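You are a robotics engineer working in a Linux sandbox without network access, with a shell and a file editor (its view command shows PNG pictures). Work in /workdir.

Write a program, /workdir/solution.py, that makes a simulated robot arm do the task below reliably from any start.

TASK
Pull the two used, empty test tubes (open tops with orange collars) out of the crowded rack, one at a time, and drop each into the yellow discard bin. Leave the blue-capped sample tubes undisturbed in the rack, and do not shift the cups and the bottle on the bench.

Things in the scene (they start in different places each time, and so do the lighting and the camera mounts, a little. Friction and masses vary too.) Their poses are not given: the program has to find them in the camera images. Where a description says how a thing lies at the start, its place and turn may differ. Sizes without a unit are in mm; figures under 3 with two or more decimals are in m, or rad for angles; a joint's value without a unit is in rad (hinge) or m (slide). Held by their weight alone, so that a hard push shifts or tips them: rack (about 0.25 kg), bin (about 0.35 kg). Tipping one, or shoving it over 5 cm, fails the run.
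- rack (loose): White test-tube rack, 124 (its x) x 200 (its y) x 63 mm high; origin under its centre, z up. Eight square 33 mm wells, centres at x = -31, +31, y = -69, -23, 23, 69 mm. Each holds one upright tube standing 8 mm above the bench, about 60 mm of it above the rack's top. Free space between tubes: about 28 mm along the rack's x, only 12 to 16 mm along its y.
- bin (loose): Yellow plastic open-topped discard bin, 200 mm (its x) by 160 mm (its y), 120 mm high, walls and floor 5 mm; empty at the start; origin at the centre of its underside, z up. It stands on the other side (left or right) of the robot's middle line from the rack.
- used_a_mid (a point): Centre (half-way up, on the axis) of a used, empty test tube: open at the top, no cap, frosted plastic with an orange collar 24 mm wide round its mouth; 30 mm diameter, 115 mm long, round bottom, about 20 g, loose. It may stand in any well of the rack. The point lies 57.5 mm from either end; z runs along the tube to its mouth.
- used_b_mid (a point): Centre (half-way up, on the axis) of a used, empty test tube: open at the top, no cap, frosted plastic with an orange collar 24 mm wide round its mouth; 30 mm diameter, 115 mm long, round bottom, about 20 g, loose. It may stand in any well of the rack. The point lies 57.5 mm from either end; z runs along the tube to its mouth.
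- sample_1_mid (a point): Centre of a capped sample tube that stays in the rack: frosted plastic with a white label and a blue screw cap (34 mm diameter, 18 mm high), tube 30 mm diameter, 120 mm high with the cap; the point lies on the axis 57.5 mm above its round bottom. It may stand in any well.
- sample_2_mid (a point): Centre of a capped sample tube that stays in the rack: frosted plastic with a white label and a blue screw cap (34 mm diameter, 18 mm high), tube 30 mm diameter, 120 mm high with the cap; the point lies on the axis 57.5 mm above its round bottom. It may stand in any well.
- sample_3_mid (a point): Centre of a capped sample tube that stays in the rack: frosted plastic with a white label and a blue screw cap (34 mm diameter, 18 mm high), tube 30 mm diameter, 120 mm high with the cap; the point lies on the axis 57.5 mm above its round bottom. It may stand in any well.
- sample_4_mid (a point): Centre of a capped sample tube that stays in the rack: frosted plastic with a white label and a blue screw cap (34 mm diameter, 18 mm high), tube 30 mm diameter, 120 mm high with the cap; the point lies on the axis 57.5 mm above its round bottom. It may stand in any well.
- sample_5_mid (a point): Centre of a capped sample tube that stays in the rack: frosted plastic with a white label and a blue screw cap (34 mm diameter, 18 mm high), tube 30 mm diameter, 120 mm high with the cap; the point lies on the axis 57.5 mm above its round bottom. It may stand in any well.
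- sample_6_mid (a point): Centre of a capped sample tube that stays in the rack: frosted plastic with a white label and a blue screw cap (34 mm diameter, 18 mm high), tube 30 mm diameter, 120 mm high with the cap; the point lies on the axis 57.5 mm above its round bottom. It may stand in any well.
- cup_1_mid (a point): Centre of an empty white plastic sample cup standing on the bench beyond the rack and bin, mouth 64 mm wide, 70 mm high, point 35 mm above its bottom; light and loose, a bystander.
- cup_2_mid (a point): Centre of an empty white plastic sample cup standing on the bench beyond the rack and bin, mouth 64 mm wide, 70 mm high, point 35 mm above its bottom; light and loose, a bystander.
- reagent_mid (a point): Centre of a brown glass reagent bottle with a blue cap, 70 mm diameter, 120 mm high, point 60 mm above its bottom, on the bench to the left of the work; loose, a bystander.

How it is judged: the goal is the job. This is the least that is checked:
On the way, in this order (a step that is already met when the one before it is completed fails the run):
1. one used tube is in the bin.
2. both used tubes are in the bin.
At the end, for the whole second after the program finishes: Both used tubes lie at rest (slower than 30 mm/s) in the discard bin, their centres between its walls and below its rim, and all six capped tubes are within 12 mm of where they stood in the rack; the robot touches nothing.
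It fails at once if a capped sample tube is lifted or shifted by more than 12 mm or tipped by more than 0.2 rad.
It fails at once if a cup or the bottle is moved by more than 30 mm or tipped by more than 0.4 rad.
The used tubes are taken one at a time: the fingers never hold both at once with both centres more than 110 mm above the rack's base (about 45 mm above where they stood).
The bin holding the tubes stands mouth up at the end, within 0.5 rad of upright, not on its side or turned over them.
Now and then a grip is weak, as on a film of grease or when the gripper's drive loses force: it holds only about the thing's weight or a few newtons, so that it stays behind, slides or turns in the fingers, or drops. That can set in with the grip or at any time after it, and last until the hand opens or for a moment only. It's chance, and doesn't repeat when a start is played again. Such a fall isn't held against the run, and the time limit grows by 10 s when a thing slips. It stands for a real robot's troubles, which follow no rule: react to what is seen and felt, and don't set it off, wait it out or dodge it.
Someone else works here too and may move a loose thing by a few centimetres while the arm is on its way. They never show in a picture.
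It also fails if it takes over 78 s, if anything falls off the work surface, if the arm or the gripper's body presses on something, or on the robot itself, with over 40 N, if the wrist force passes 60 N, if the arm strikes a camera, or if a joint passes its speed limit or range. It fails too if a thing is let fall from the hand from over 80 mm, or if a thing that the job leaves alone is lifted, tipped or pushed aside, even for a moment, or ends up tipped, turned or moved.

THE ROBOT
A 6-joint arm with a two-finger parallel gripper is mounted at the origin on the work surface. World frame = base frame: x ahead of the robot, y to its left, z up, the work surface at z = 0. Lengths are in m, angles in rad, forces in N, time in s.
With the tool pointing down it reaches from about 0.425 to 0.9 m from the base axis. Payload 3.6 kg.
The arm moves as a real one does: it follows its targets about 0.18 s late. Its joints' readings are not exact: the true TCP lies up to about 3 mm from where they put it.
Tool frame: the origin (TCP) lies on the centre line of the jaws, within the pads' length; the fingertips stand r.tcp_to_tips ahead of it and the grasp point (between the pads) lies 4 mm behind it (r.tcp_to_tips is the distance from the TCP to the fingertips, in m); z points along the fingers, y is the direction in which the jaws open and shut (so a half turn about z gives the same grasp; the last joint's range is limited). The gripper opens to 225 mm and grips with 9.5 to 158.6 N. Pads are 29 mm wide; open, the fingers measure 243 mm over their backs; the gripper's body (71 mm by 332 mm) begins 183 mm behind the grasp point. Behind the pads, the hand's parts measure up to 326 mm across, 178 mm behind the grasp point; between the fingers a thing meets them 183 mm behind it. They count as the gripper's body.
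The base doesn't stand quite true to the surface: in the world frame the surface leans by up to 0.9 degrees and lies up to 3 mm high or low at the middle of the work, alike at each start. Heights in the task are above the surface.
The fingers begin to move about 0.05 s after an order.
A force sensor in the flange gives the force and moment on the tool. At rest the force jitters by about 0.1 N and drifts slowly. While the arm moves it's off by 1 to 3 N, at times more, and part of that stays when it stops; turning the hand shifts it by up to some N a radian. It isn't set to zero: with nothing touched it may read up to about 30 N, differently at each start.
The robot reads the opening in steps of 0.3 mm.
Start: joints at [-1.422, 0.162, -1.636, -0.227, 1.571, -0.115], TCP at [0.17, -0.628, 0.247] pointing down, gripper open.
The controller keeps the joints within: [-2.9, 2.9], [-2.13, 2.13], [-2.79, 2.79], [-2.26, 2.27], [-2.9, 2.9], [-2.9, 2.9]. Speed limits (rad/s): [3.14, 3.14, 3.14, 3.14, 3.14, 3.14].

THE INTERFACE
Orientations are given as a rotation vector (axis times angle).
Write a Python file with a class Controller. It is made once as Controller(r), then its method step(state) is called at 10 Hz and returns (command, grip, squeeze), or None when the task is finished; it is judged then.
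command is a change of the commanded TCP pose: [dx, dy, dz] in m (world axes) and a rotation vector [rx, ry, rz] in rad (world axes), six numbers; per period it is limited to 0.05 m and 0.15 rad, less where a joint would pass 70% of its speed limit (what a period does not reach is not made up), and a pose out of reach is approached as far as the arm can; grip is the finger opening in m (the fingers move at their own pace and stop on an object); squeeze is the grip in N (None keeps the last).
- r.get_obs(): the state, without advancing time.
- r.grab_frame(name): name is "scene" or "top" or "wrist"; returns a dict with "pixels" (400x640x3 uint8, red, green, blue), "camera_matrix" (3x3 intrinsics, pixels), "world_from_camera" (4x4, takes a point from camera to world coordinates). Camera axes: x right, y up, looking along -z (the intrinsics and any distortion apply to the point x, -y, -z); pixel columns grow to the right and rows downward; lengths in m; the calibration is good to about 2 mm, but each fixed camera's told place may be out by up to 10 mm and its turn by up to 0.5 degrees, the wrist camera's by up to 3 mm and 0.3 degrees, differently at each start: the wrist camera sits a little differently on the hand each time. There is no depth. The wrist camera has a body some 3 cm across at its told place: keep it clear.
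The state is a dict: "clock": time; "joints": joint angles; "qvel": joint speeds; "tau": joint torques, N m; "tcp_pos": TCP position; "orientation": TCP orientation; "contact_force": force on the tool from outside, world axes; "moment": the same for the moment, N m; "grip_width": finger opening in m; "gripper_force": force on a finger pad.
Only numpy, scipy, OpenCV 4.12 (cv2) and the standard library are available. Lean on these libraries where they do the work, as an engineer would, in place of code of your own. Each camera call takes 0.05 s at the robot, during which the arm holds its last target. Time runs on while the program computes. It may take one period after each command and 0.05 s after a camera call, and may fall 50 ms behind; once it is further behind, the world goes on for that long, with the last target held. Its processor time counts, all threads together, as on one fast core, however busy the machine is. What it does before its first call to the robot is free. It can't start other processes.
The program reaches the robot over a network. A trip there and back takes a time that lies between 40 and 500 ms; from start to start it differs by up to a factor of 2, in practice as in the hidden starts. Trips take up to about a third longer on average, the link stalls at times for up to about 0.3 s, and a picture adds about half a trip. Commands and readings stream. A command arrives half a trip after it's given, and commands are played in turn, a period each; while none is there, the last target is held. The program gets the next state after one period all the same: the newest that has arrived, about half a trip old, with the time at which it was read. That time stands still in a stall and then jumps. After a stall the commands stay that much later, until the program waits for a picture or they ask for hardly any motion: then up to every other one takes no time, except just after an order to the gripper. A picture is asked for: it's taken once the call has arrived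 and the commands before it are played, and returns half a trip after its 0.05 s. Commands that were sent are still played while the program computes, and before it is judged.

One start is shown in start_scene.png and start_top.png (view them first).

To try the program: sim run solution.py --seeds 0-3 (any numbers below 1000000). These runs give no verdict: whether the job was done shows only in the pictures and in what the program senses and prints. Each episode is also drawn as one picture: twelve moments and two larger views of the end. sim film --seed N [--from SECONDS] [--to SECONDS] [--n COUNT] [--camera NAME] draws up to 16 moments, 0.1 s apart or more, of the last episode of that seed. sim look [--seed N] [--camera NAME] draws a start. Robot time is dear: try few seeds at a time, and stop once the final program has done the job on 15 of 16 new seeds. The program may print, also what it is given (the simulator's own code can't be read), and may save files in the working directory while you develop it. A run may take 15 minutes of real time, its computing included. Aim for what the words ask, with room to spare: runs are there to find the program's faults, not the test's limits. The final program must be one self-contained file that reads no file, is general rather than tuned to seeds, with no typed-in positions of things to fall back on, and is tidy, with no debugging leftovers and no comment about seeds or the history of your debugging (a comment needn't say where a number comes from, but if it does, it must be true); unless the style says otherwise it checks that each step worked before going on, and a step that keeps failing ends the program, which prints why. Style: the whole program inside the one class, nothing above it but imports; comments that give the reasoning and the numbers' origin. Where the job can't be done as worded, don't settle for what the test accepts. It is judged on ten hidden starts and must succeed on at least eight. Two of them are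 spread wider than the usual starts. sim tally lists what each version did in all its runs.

```bash
cd /workdir; ls -la; sim --help; nproc; python3 -V
```

View /workdir/start_scene.png

View /workdir/start_top.png

```text
total 660
drwxr-xr-x  3 agent agent   4096 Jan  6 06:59 .
drwxr-xr-x 23 root  root    4096 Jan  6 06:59 ..
drwxr-xr-x  2 agent agent   4096 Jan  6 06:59 pics
-rw-r--r--  1 agent agent 354641 Jan  1  1970 start_scene.png
-rw-r--r--  1 agent agent 303799 Jan  1  1970 start_top.png
usage: sim [-h] {run,look,film,tally} ...

positional arguments:
  {run,look,film,tally}

options:
  -h, --help            show this help message and exit
4
Python 3.13.15
```

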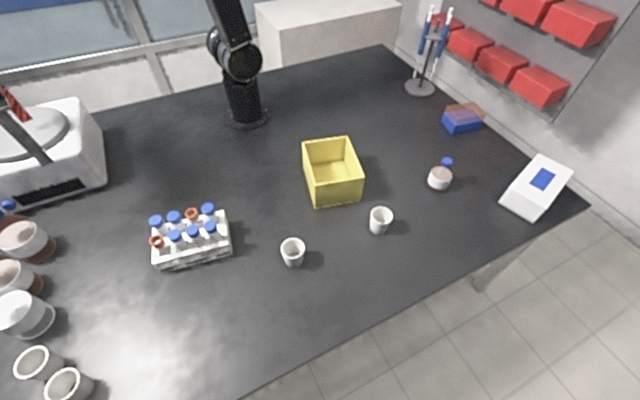

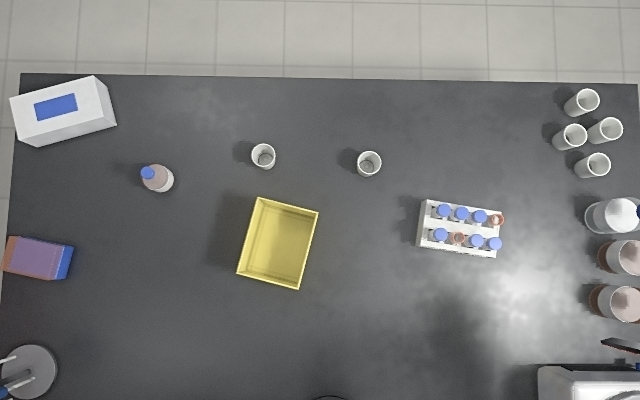

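```bash
cd /workdir; sim run --help; sim look --help; sim film --help; sim tally --help; ls pics; python3 -c "import cv2,scipy,numpy;print(cv2.__version__,scipy.__version__,numpy.__version__)"; pip list 2>/dev/null
```

```bash
cd /workdir; sim look --seed 1 --camera wrist; sim look --seed 1 --camera top; sim look --seed 2; ls pics
```

```text
usage: sim run [-h] [--seeds SEEDS] [--film] program

positional arguments:
  program

options:
  -h, --help     show this help message and exit
  --seeds SEEDS
  --film
usage: sim look [-h] [--seed SEED] [--camera CAMERA]

options:
  -h, --help       show this help message and exit
  --seed SEED
  --camera CAMERA
usage: sim film [-h] [--seed SEED] [--from START] [--to STOP] [--n N]
                [--camera CAMERA]

options:
  -h, --help       show this help message and exit
  --seed SEED
  --from START
  --to STOP
  --n N
  --camera CAMERA
usage: sim tally [-h] [program]

positional arguments:
  program

options:
  -h, --help  show this help message and exit
4.12.0 1.16.1 2.3.5
```

```text
picture: /workdir/pics/look_1.png
picture: /workdir/pics/look_2.png
picture: /workdir/pics/look_3.png
look_1.png
look_2.png
look_3.png
```

View /workdir/pics/look_1.png

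View /workdir/pics/look_2.png

View /workdir/pics/look_3.png

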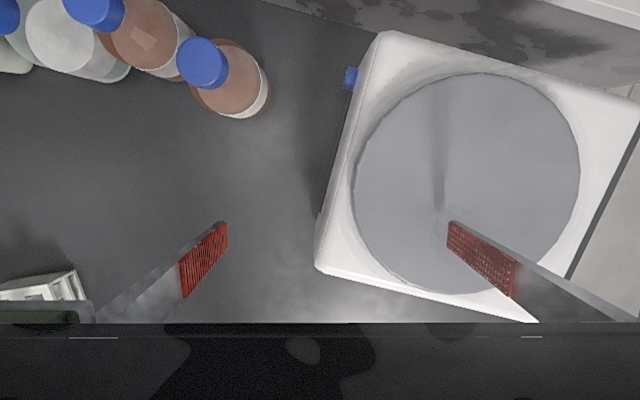

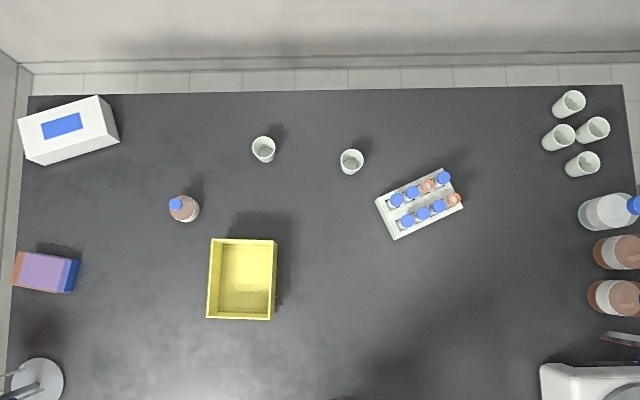

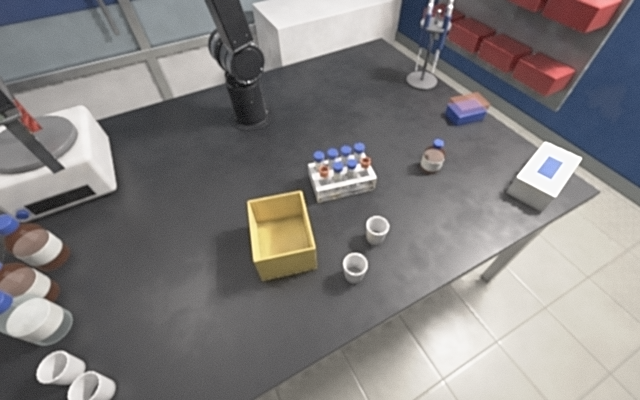

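```bash
cd /workdir; mkdir -p data; cat > probe0.py <<'E'
import numpy as np, pickle, time
class Controller:
    def __init__(s,r):
        s.r=r
        np.set_printoptions(precision=4,suppress=True)
        print([a for a in dir(r) if not a.startswith('_')], r.tcp_to_tips)
        st=r.get_obs(); print(st)
        d={'st':st}
        for n in ('top','scene','wrist'):
            f=r.grab_frame(n); d[n]=f
            print(n,{k:v for k,v in f.items() if k!='pixels'}, r.get_obs()['clock'])
        pickle.dump(d,open('data/start_%d.pkl'%int(time.time()*1000),'wb'))
    def step(s,st):
        return None
E
sim run probe0.py --seeds 0-1; ls data pics
```

```text
seed 0: ran (1.92 s)
  peaks (forces smoothed over 0.04 s; joint_speed as a share of its limit): {'wrist_N': 0.28, 'joint_speed': 0.0}
  printed:
    ['Unreachable', 'get_obs', 'grab_frame', 'tcp_to_tips'] 0.008
    {'clock': 0.0, 'joints': array([-1.4223,  0.1618, -1.6363, -0.2264,  1.5708, -0.1154]), 'qvel': array([ 0.0006, -0.0006, -0.0011, -0.0005, -0.0013, -0.0003]), 'tau': array([  0.6313, -51.0218,  45.8992, -11.0651,   0.0585,   0.0023]), 'tcp_pos': array([ 0.1694, -0.6273,  0.2461]), 'orientation': array([-2.4938,  1.9096,  0.001 ]), 'contact_force': array([  6.8455,  13.2329, -22.17  ]), 'moment': array([ 0.4588, -0.0203,  0.1311]), 'gripper_force': 0.0, 'grip_width': 0.224924}
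    top {'camera_matrix': array([[427.9002,   0.    , 315.3557],
           [  0.    , 427.9002, 210.5002],
           [  0.    ,   0.    ,   1.    ]]), 'world_from_camera': array([[-0.0101,  0.9921, -0.1253,  0.4586],
           [-0.9999, -0.0094,  0.0063,  0.0413],
           [ 0.0051,  0.1254,  0.9921,  1.2016],
           [ 0.    ,  0.    ,  0.    ,  1.    ]])} 0.15
    scene {'camera_matrix': array([[310.2958,   0.    , 323.7133],
           [  0.    , 310.2958, 201.9851],
           [  0.    ,   0.    ,   1.    ]]), 'world_from_camera': array([[ 0.488 , -0.6846,  0.5415,  1.1173],
           [ 0.8728,  0.3856, -0.2991, -0.2446],
           [-0.004 ,  0.6186,  0.7857,  0.8378],
           [ 0.    ,  0.    ,  0.    ,  1.    ]])} 0.3833
    wrist {'camera_matrix': array([[299.2312,   0.    , 315.7143],
           [  0.    , 299.2312, 207.9907],
           [  0.    ,   0.    ,   1.    ]]), 'world_from_camera': array([[-0.9651,  0.2548,  0.0605,  0.2162],
           [-0.2619, -0.9397, -0.2201, -0.7116],
           [ 0.0007, -0.2283,  0.9736,  0.5323],
           [ 0.    ,  0.    ,  0.    ,  1.    ]])} 0.575
seed 1: ran (1.87 s)
  peaks (forces smoothed over 0.04 s; joint_speed as a share of its limit): {'wrist_N': 0.28, 'joint_speed': 0.0}
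  printed:
    ['Unreachable', 'get_obs', 'grab_frame', 'tcp_to_tips'] 0.008
    {'clock': 0.0, 'joints': array([-1.4223,  0.1619, -1.6363, -0.2264,  1.5708, -0.1153]), 'qvel': array([-0.0005,  0.0002, -0.0008,  0.0001,  0.002 ,  0.0011]), 'tau': array([  0.6326, -51.03  ,  45.9023, -11.0642,   0.0654,   0.0056]), 'tcp_pos': array([ 0.1695, -0.6273,  0.246 ]), 'orientation': array([-2.4938,  1.9096,  0.001 ]), 'contact_force': array([  1.9915, -12.5613,  -5.7154]), 'moment': array([ 0.0462, -0.0039,  0.0464]), 'gripper_force': 0.0, 'grip_width': 0.224924}
    top {'camera_matrix': array([[427.9002,   0.    , 315.3557],
           [  0.    , 427.9002, 210.5002],
           [  0.    ,   0.    ,   1.    ]]), 'world_from_camera': array([[-0.0199,  0.9907, -0.1346,  0.4363],
           [-0.9998, -0.0201, -0.    ,  0.0534],
           [-0.0027,  0.1346,  0.9909,  1.2197],
           [ 0.    ,  0.    ,  0.    ,  1.    ]])} 0.1333
    scene {'camera_matrix': array([[310.2958,   0.    , 323.7133],
           [  0.    , 310.2958, 201.9851],
           [  0.    ,   0.    ,   1.    ]]), 'world_from_camera': array([[ 0.5188, -0.6544,  0.5501,  1.1213],
           [ 0.8549,  0.397 , -0.3339, -0.265 ],
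           [ 0.0001,  0.6435,  0.7654,  0.7957],
           [ 0.    ,  0.    ,  0.    ,  1.    ]])} 0.3417
    wrist {'camera_matrix': array([[299.2312,   0.    , 315.7143],
           [  0.    , 299.2312, 207.9907],
           [  0.    ,   0.    ,   1.    ]]), 'world_from_camera': array([[-0.9651,  0.2548,  0.0605,  0.2162],
           [-0.2619, -0.9397, -0.2201, -0.7116],
           [ 0.0007, -0.2283,  0.9736,  0.5323],
           [ 0.    ,  0.    ,  0.    ,  1.    ]])} 0.5083
2 run
data:
start_1799218823715.pkl
start_1799218823991.pkl

pics:
look_1.png
look_2.png
look_3.png
```

```bash
cd /workdir; for s in 3 4 5 6 7 8 9 10 11 12 13 14; do sim look --seed $s --camera top >/dev/null; done; python3 -c "
import cv2,numpy as np
ims=[cv2.imread('pics/look_%d.png'%i) for i in range(4,16)]
cv2.imwrite('m.png',np.vstack([np.hstack(ims[i*3:i*3+3]) for i in range(4)]))
import pickle,glob
o=[]
for f in sorted(glob.glob('data/start*')):
    d=pickle.load(open(f,'rb'))
    o.append(np.hstack([cv2.resize(d['top']['pixels'][150:280,360:520],None,fx=5,fy=5,interpolation=cv2.INTER_CUBIC),cv2.resize(d['wrist']['pixels'][200:330,130:290],None,fx=5,fy=5,interpolation=cv2.INTER_CUBIC)]))
cv2.imwrite('z.png',np.vstack(o)[:,:,::-1])
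"
```

View /workdir/m.png

View /workdir/z.png

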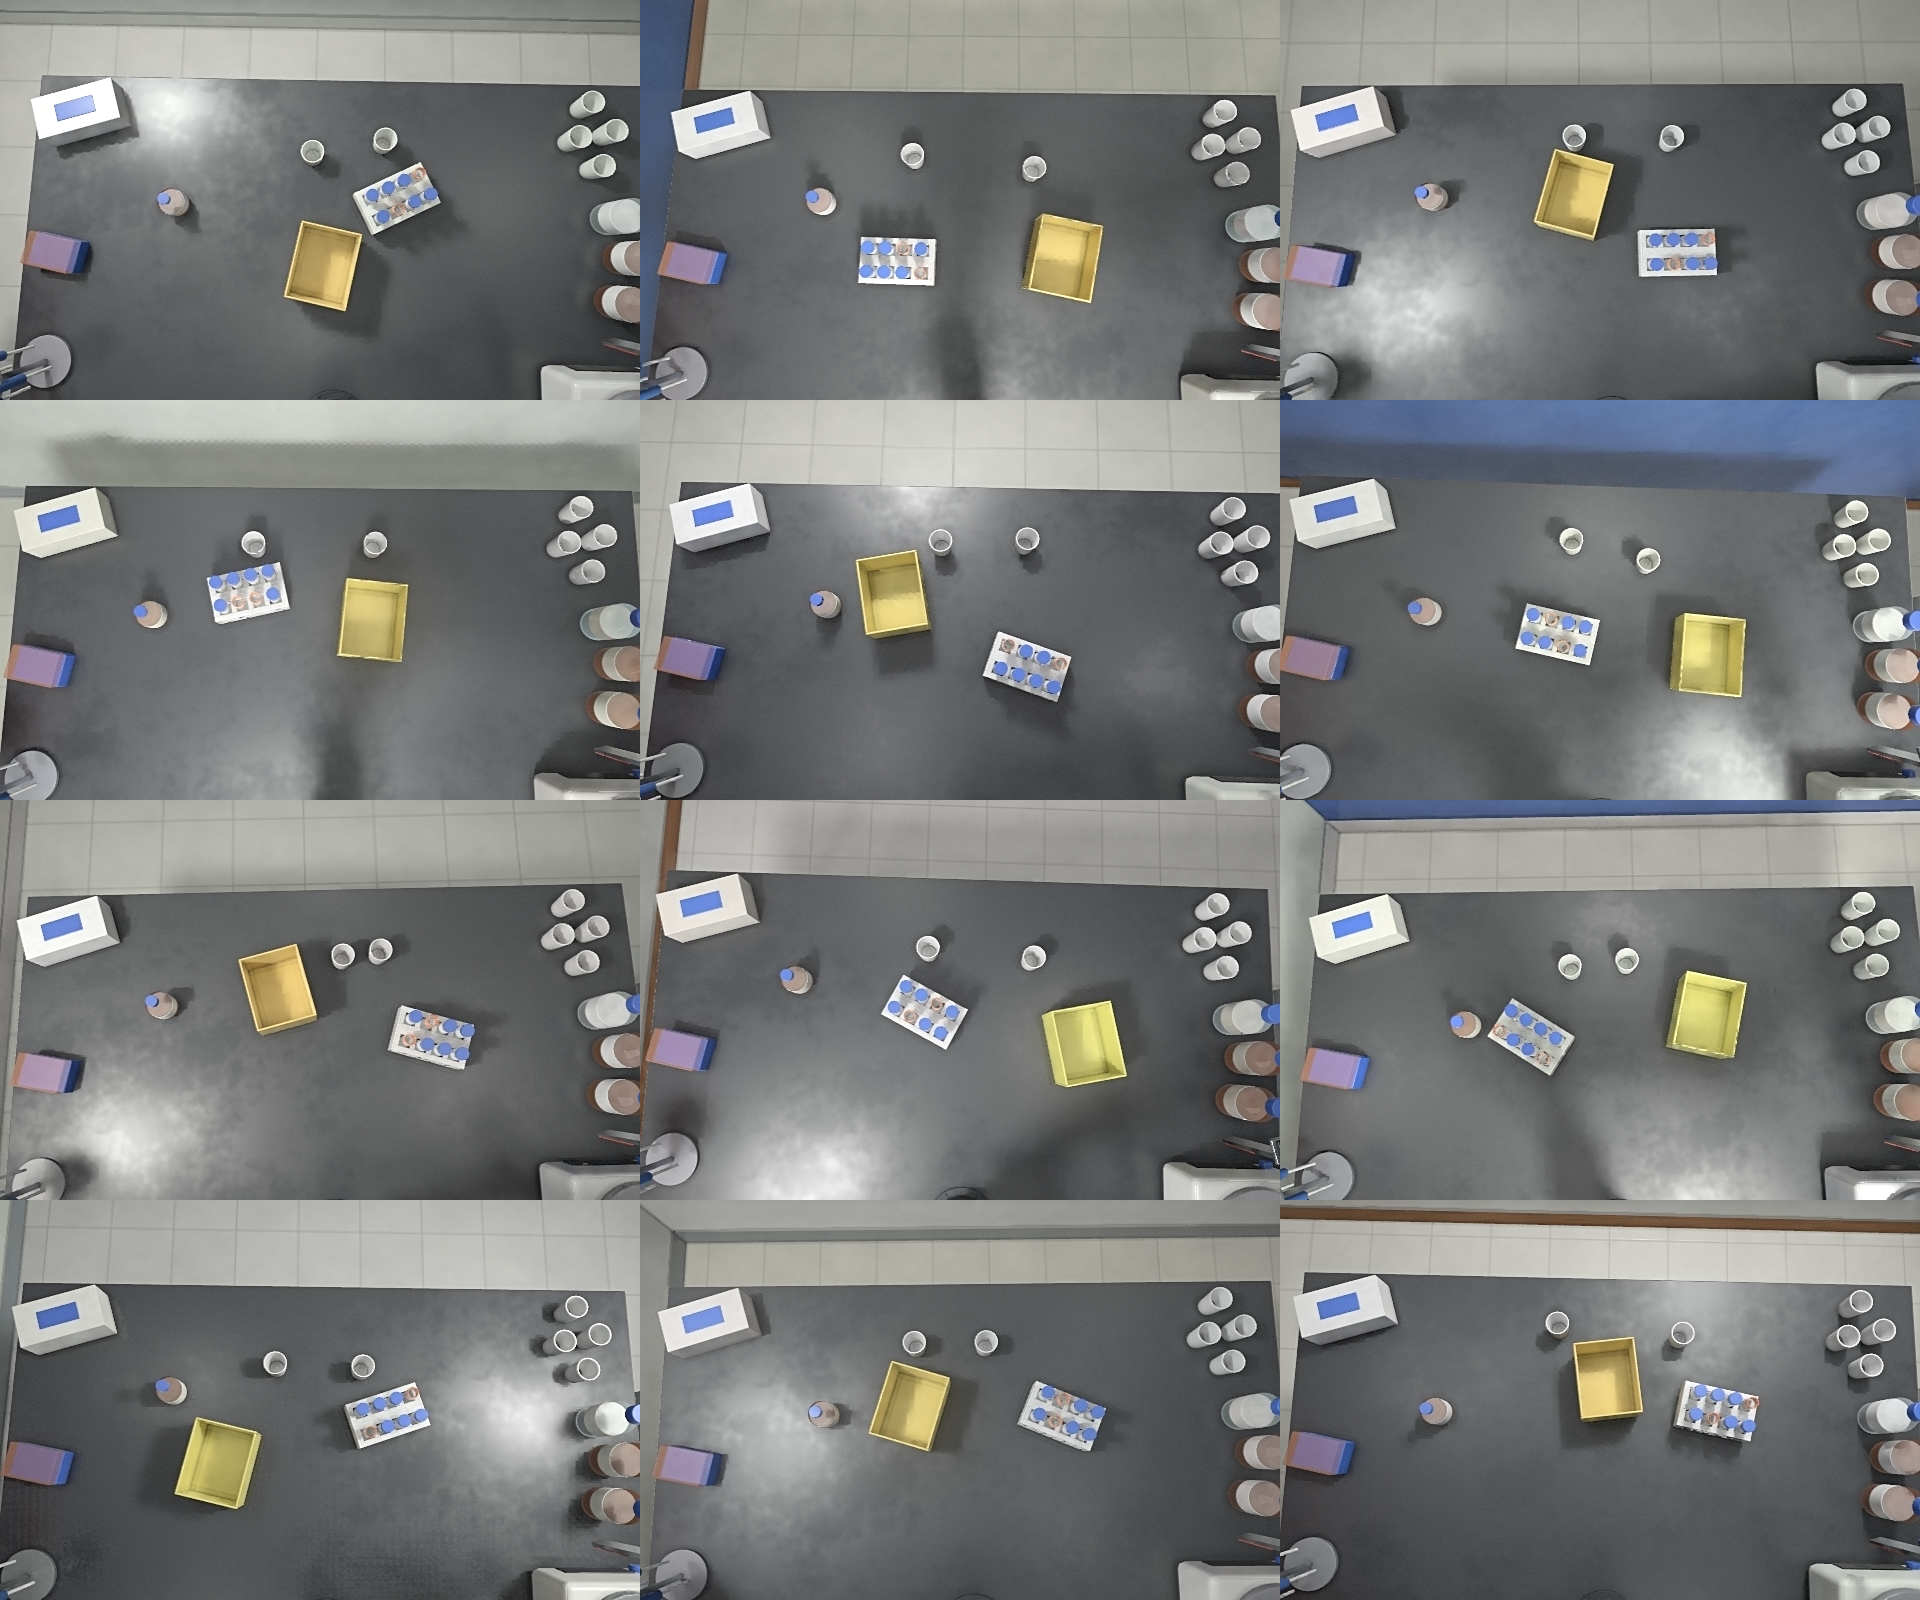

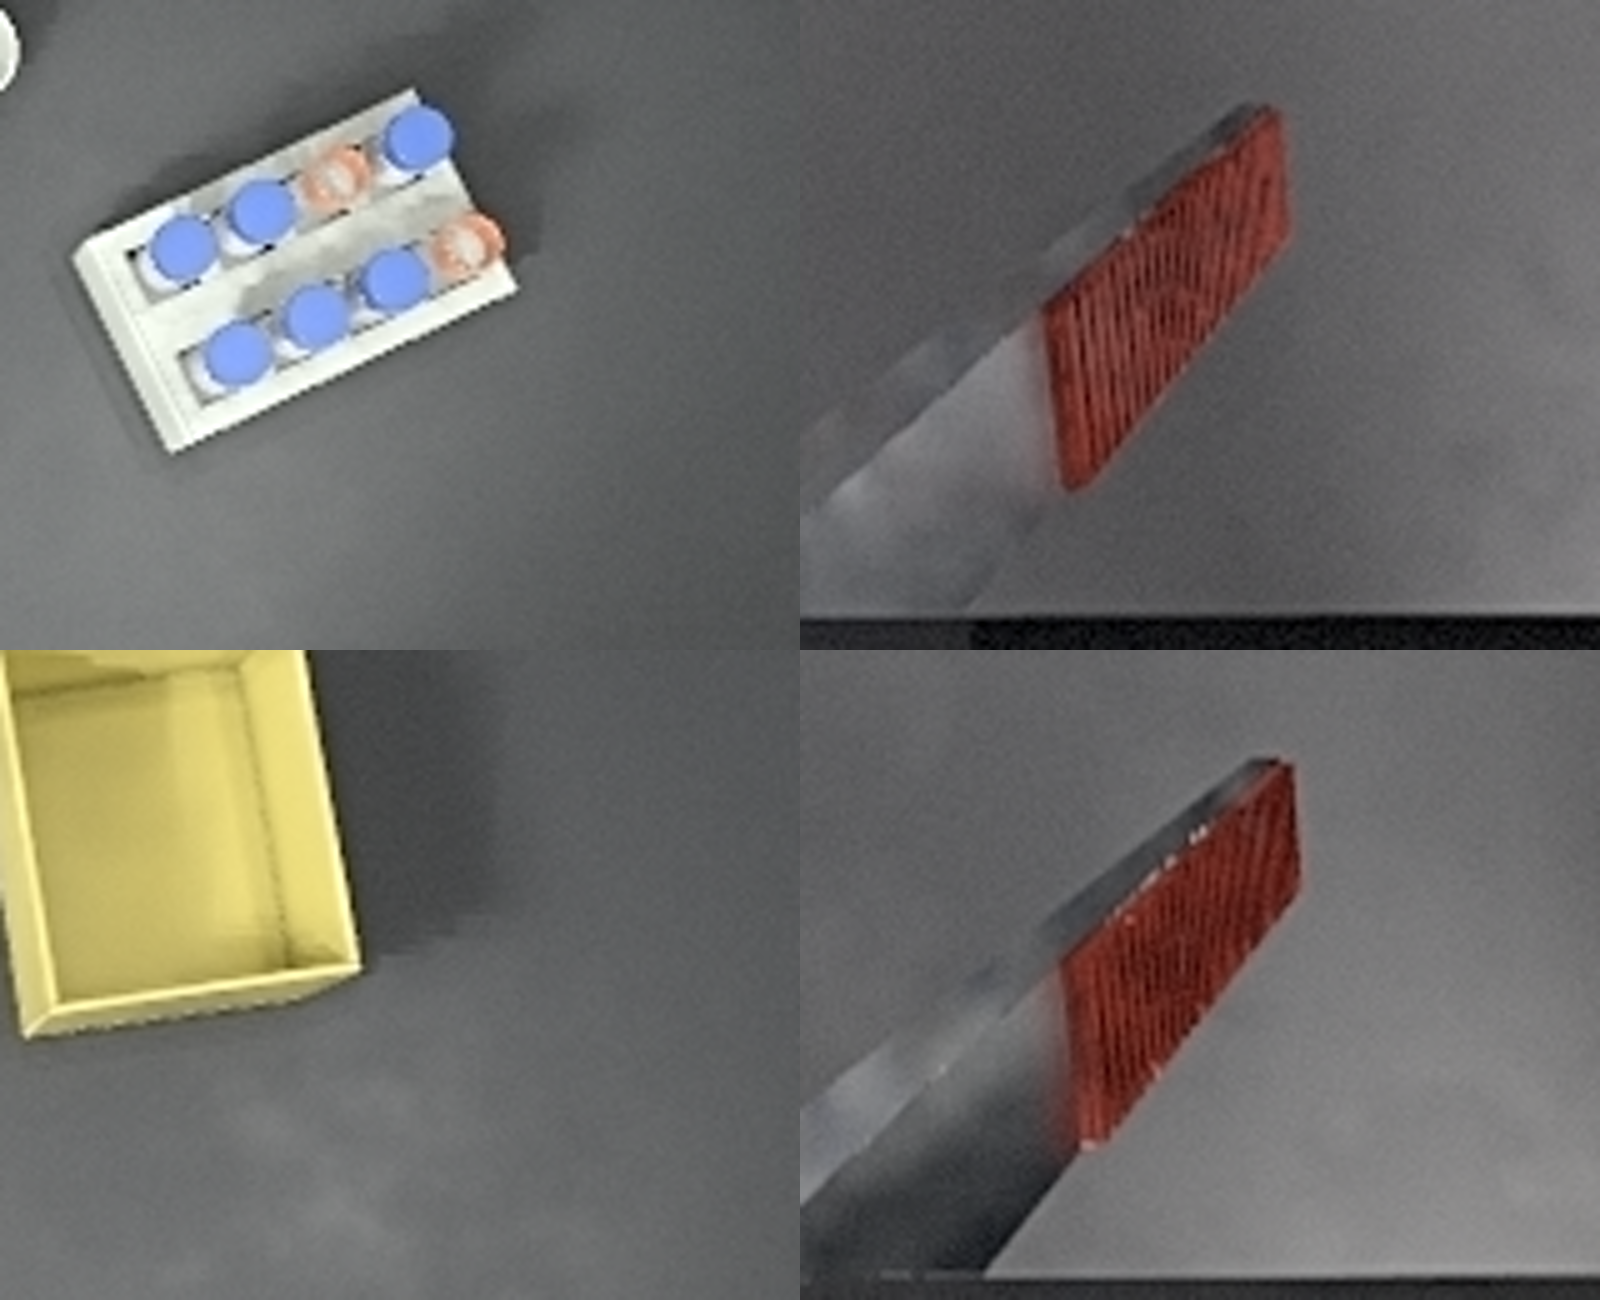

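```bash
cd /workdir; cat > probe1.py <<'E'
import numpy as np, pickle, time, cv2, itertools
from scipy.spatial.transform import Rotation as Rot
W=np.array([(x,y) for x in(-.031,.031) for y in(-.069,-.023,.023,.069)])
def back(f,uv,z):
    K=f['camera_matrix'];T=f['world_from_camera'];uv=np.atleast_2d(uv)
    d=np.c_[(uv[:,0]-K[0,2])/K[0,0],-(uv[:,1]-K[1,2])/K[1,1],-np.ones(len(uv))]@T[:3,:3].T
    return T[:3,3]+d*((z-T[2,3])/d[:,2])[:,None]
def rack(f):
    h=cv2.cvtColor(f['pixels'],cv2.COLOR_RGB2HSV)
    m=cv2.inRange(h,(100,80,70),(125,255,255))
    n,l,s,c=cv2.connectedComponentsWithStats(m)
    P=back(f,c[1:][s[1:,4]>50],.119)[:,:2]
    best=None
    for i,j in itertools.permutations(range(len(P)),2):
        for a,b in itertools.combinations(range(8),2):
            u=P[j]-P[i];v=W[b]-W[a]
            if abs(np.hypot(*u)-np.hypot(*v))>.006 or np.hypot(*v)<.09: continue
            t=np.arctan2(u[1],u[0])-np.arctan2(v[1],v[0]);R=np.array([[np.cos(t),-np.sin(t)],[np.sin(t),np.cos(t)]])
            G=(W-W[a])@R.T+P[i];D=np.linalg.norm(G[:,None]-P,axis=2).min(1)
            sc=np.minimum(D,.012).sum()
            if best is None or sc<best[0]: best=(sc,G,t,D)
    return best
class Controller:
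    def __init__(s,r):
        s.r=r;s.g=s.run();s.log=[];s.fr=[];s.grip=.225;s.sq=20
        np.set_printoptions(precision=4,suppress=True)
    def step(s,st):
        s.st=st
        c=next(s.g,None)
        s.log.append((st,c,s.grip))
        if c is None:
            pickle.dump((s.log,s.fr),open('data/p1_%d.pkl'%int(time.time()*1000),'wb'));return None
        return c,s.grip,s.sq
    def pic(s,n):
        f=s.r.grab_frame(n);f['st']=s.r.get_obs();f['name']=n;s.fr.append(f);return f
    def move(s,p,yaw,v=.3,wait=8):
        R=Rot.from_euler('z',yaw)*Rot.from_euler('x',np.pi)
        d=np.array(p)-s.p;w=(R*s.R.inv()).as_rotvec()
        n=int(max(np.linalg.norm(d)/v,np.linalg.norm(w)/.9,.2)*15)+1
        u=np.diff((1-np.cos(np.linspace(0,np.pi,n+1)))/2)
        for k in u: yield np.r_[d*k,w*k]
        s.p=np.array(p);s.R=R
        for k in range(wait): yield np.zeros(6)
        print(round(s.st['clock'],2),'err',s.st['tcp_pos']-s.p,(Rot.from_rotvec(s.st['orientation'])*R.inv()).as_rotvec(),s.st['joints'],s.st['contact_force'],s.st['grip_width'],s.st['gripper_force'])
    def run(s):
        s.p=s.st['tcp_pos'].copy();s.R=Rot.from_rotvec(s.st['orientation'])
        f=s.pic('top');s.pic('scene');s.pic('wrist');sc,G,t,D=rack(f);print(G,t,D)
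        c=G[np.argmax(D)]
        yaw=(t+np.pi/2+np.pi)%np.pi-np.pi
        yield from s.move(s.p+[0,0,.05],-1.307,wait=0)
        yield from s.move([*G.mean(0),.28],yaw);s.pic('wrist');s.pic('top');s.pic('scene')
        s.grip=.051
        yield from s.move([*c,.22],yaw,wait=15);s.pic('wrist')
        yield from s.move([*c,.16],yaw);f=s.pic('wrist');s.pic('scene')
        s.grip=.08
        yield from s.move([*c,.16],yaw);f=s.pic('wrist')
        s.grip=.0
        yield from s.move([*c,.16],yaw);f=s.pic('wrist')
        s.grip=.051
        yield from s.move([*c,.22],yaw+np.pi/2,wait=0)
        yield from s.move([*c,.16],yaw+np.pi-1e-3);f=s.pic('wrist')
E
sim run probe1.py --seeds 0-1; ls pics data
```

```text
seed 0: ran (21.27 s)
  peaks (forces smoothed over 0.04 s; joint_speed as a share of its limit): {'wrist_N': 3.97, 'joint_speed': 0.31}
  printed:
    [[0.5905 0.0514]
     [0.6216 0.0853]
     [0.6527 0.1192]
     [0.6837 0.1531]
     [0.6362 0.0095]
     [0.6673 0.0434]
     [0.6984 0.0773]
     [0.7295 0.1113]] -0.7417913183814363 [0.046  0.     0.0003 0.0001 0.0004 0.0001 0.0459 0.0005]
    0.98 err [-0.      0.0003 -0.0412] [ 0.0047  0.0007 -0.    ] [-1.4223  0.1597 -1.6099 -0.194   1.5708 -0.1153] [  6.207   12.9346 -26.0559] 0.224924 0.0
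    6.18 err [ 0.0001 -0.      0.0005] [ 0.      0.0007 -0.0001] [ 0.0098  0.183  -1.5091 -0.1206  1.5708  2.3225] [ 12.4693   8.1512 -21.9671] 0.224924 0.0
    8.83 err [ 0.0001 -0.0003  0.0005] [-0.0007  0.0007 -0.0002] [-0.0398  0.0475 -1.8433 -0.3193  1.5701  2.2729] [ 12.9311   8.6727 -21.7643] 0.050968 0.0
    10.26 err [ 0.0002 -0.0003  0.0008] [-0.0008  0.0002 -0.0001] [-0.0398  0.1064 -1.968  -0.5034  1.57    2.2729] [ 12.4502   8.5215 -21.6455] 0.050968 0.0
    11.87 err [ 0.0001 -0.0004  0.0005] [-0.0008  0.0007 -0.0001] [-0.0398  0.1067 -1.9681 -0.5034  1.57    2.2729] [ 12.6268   8.2959 -21.3342] 0.080053 0.0
    13.29 err [ 0.0001 -0.0003  0.0005] [-0.0007  0.0007 -0.0001] [-0.0398  0.1068 -1.9681 -0.5034  1.57    2.2729] [ 12.7519   8.5414 -21.448 ] 0.000554 0.0
    16.2 err [-0.0024 -0.0002 -0.0092] [-0.0007  0.0097 -0.051 ] [-0.0398  0.0556 -1.8578 -0.3329  1.57    0.753 ] [  2.7163  12.4973 -22.7826] 0.050968 0.0
    19.7 err [ 0.0001 -0.0004  0.0005] [ 0.0003 -0.0007 -0.0001] [-0.0406  0.1058 -1.9701 -0.5059  1.5711 -0.8686] [ -1.7645   2.6752 -21.8759] 0.050968 0.0
seed 1: ran (19.61 s)
  peaks (forces smoothed over 0.04 s; joint_speed as a share of its limit): {'wrist_N': 4.97, 'joint_speed': 0.29}
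  printed:
    [[ 0.6119 -0.1577]
     [ 0.6306 -0.1997]
     [ 0.6493 -0.2418]
     [ 0.668  -0.2838]
     [ 0.5553 -0.1829]
     [ 0.574  -0.2249]
     [ 0.5926 -0.267 ]
     [ 0.6113 -0.309 ]] -2.7233416677320177 [0.0002 0.0007 0.0467 0.0013 0.     0.0002 0.0015 0.0475]
    0.92 err [-0.      0.0001 -0.0365] [0.0045 0.0007 0.    ] [-1.4223  0.1579 -1.5984 -0.181   1.5708 -0.1153] [  1.2803 -12.1787  -7.8182] 0.224924 0.0
    4.72 err [ 0.0001 -0.0004  0.0006] [-0.0012 -0.0006 -0.0001] [-0.479   0.1581 -1.5403 -0.1286  1.57    0.6737] [  2.4869 -12.1776  -5.4853] 0.224924 0.0
    7.27 err [-0.     -0.0004  0.0005] [-0.0011 -0.0002 -0.    ] [-0.5774  0.256  -1.5946 -0.2807  1.57    0.5752] [  2.8695 -11.5258  -5.1603] 0.050968 0.0
    8.69 err [ 0.0001 -0.0003  0.0007] [-0.0012 -0.0004  0.    ] [-0.5773  0.3059 -1.7127 -0.4488  1.57    0.5752] [  2.4374 -11.9752  -5.0903] 0.050968 0.0
    10.27 err [ 0.     -0.0003  0.0005] [-0.0011 -0.0002  0.    ] [-0.5773  0.306  -1.7128 -0.4488  1.57    0.5752] [  2.5729 -11.8423  -5.091 ] 0.080053 0.0
    11.68 err [ 0.     -0.0003  0.0005] [-0.0011 -0.0002  0.    ] [-0.5774  0.306  -1.7128 -0.4488  1.57    0.5752] [  2.6087 -12.0683  -5.0848] 0.000554 0.0
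    14.57 err [-0.0022  0.0006 -0.01  ] [ 0.0045  0.0088 -0.0459] [-0.5781  0.2651 -1.6068 -0.2911  1.57   -0.9504] [ 2.6013 -3.8009 -6.2722] 0.050968 0.0
    18.07 err [ 0.     -0.0004  0.0006] [ 0.0009  0.0003 -0.    ] [-0.5781  0.3067 -1.7104 -0.4456  1.5714 -2.5661] [-4.8318 -4.1156 -4.8533] 0.050968 0.0
seed 0 drawn, picture: /workdir/pics/film_4_0.png
seed 1 drawn, picture: /workdir/pics/film_4_1.png
2 run
data:
p1_1799218944042.pkl
p1_1799218944562.pkl
start_1799218823715.pkl
start_1799218823991.pkl

pics:
film_4_0.png
film_4_1.png
look_1.png
look_10.png
look_11.png
look_12.png
look_13.png
look_14.png
look_15.png
look_2.png
look_3.png
look_4.png
look_5.png
look_6.png
look_7.png
look_8.png
look_9.png
```

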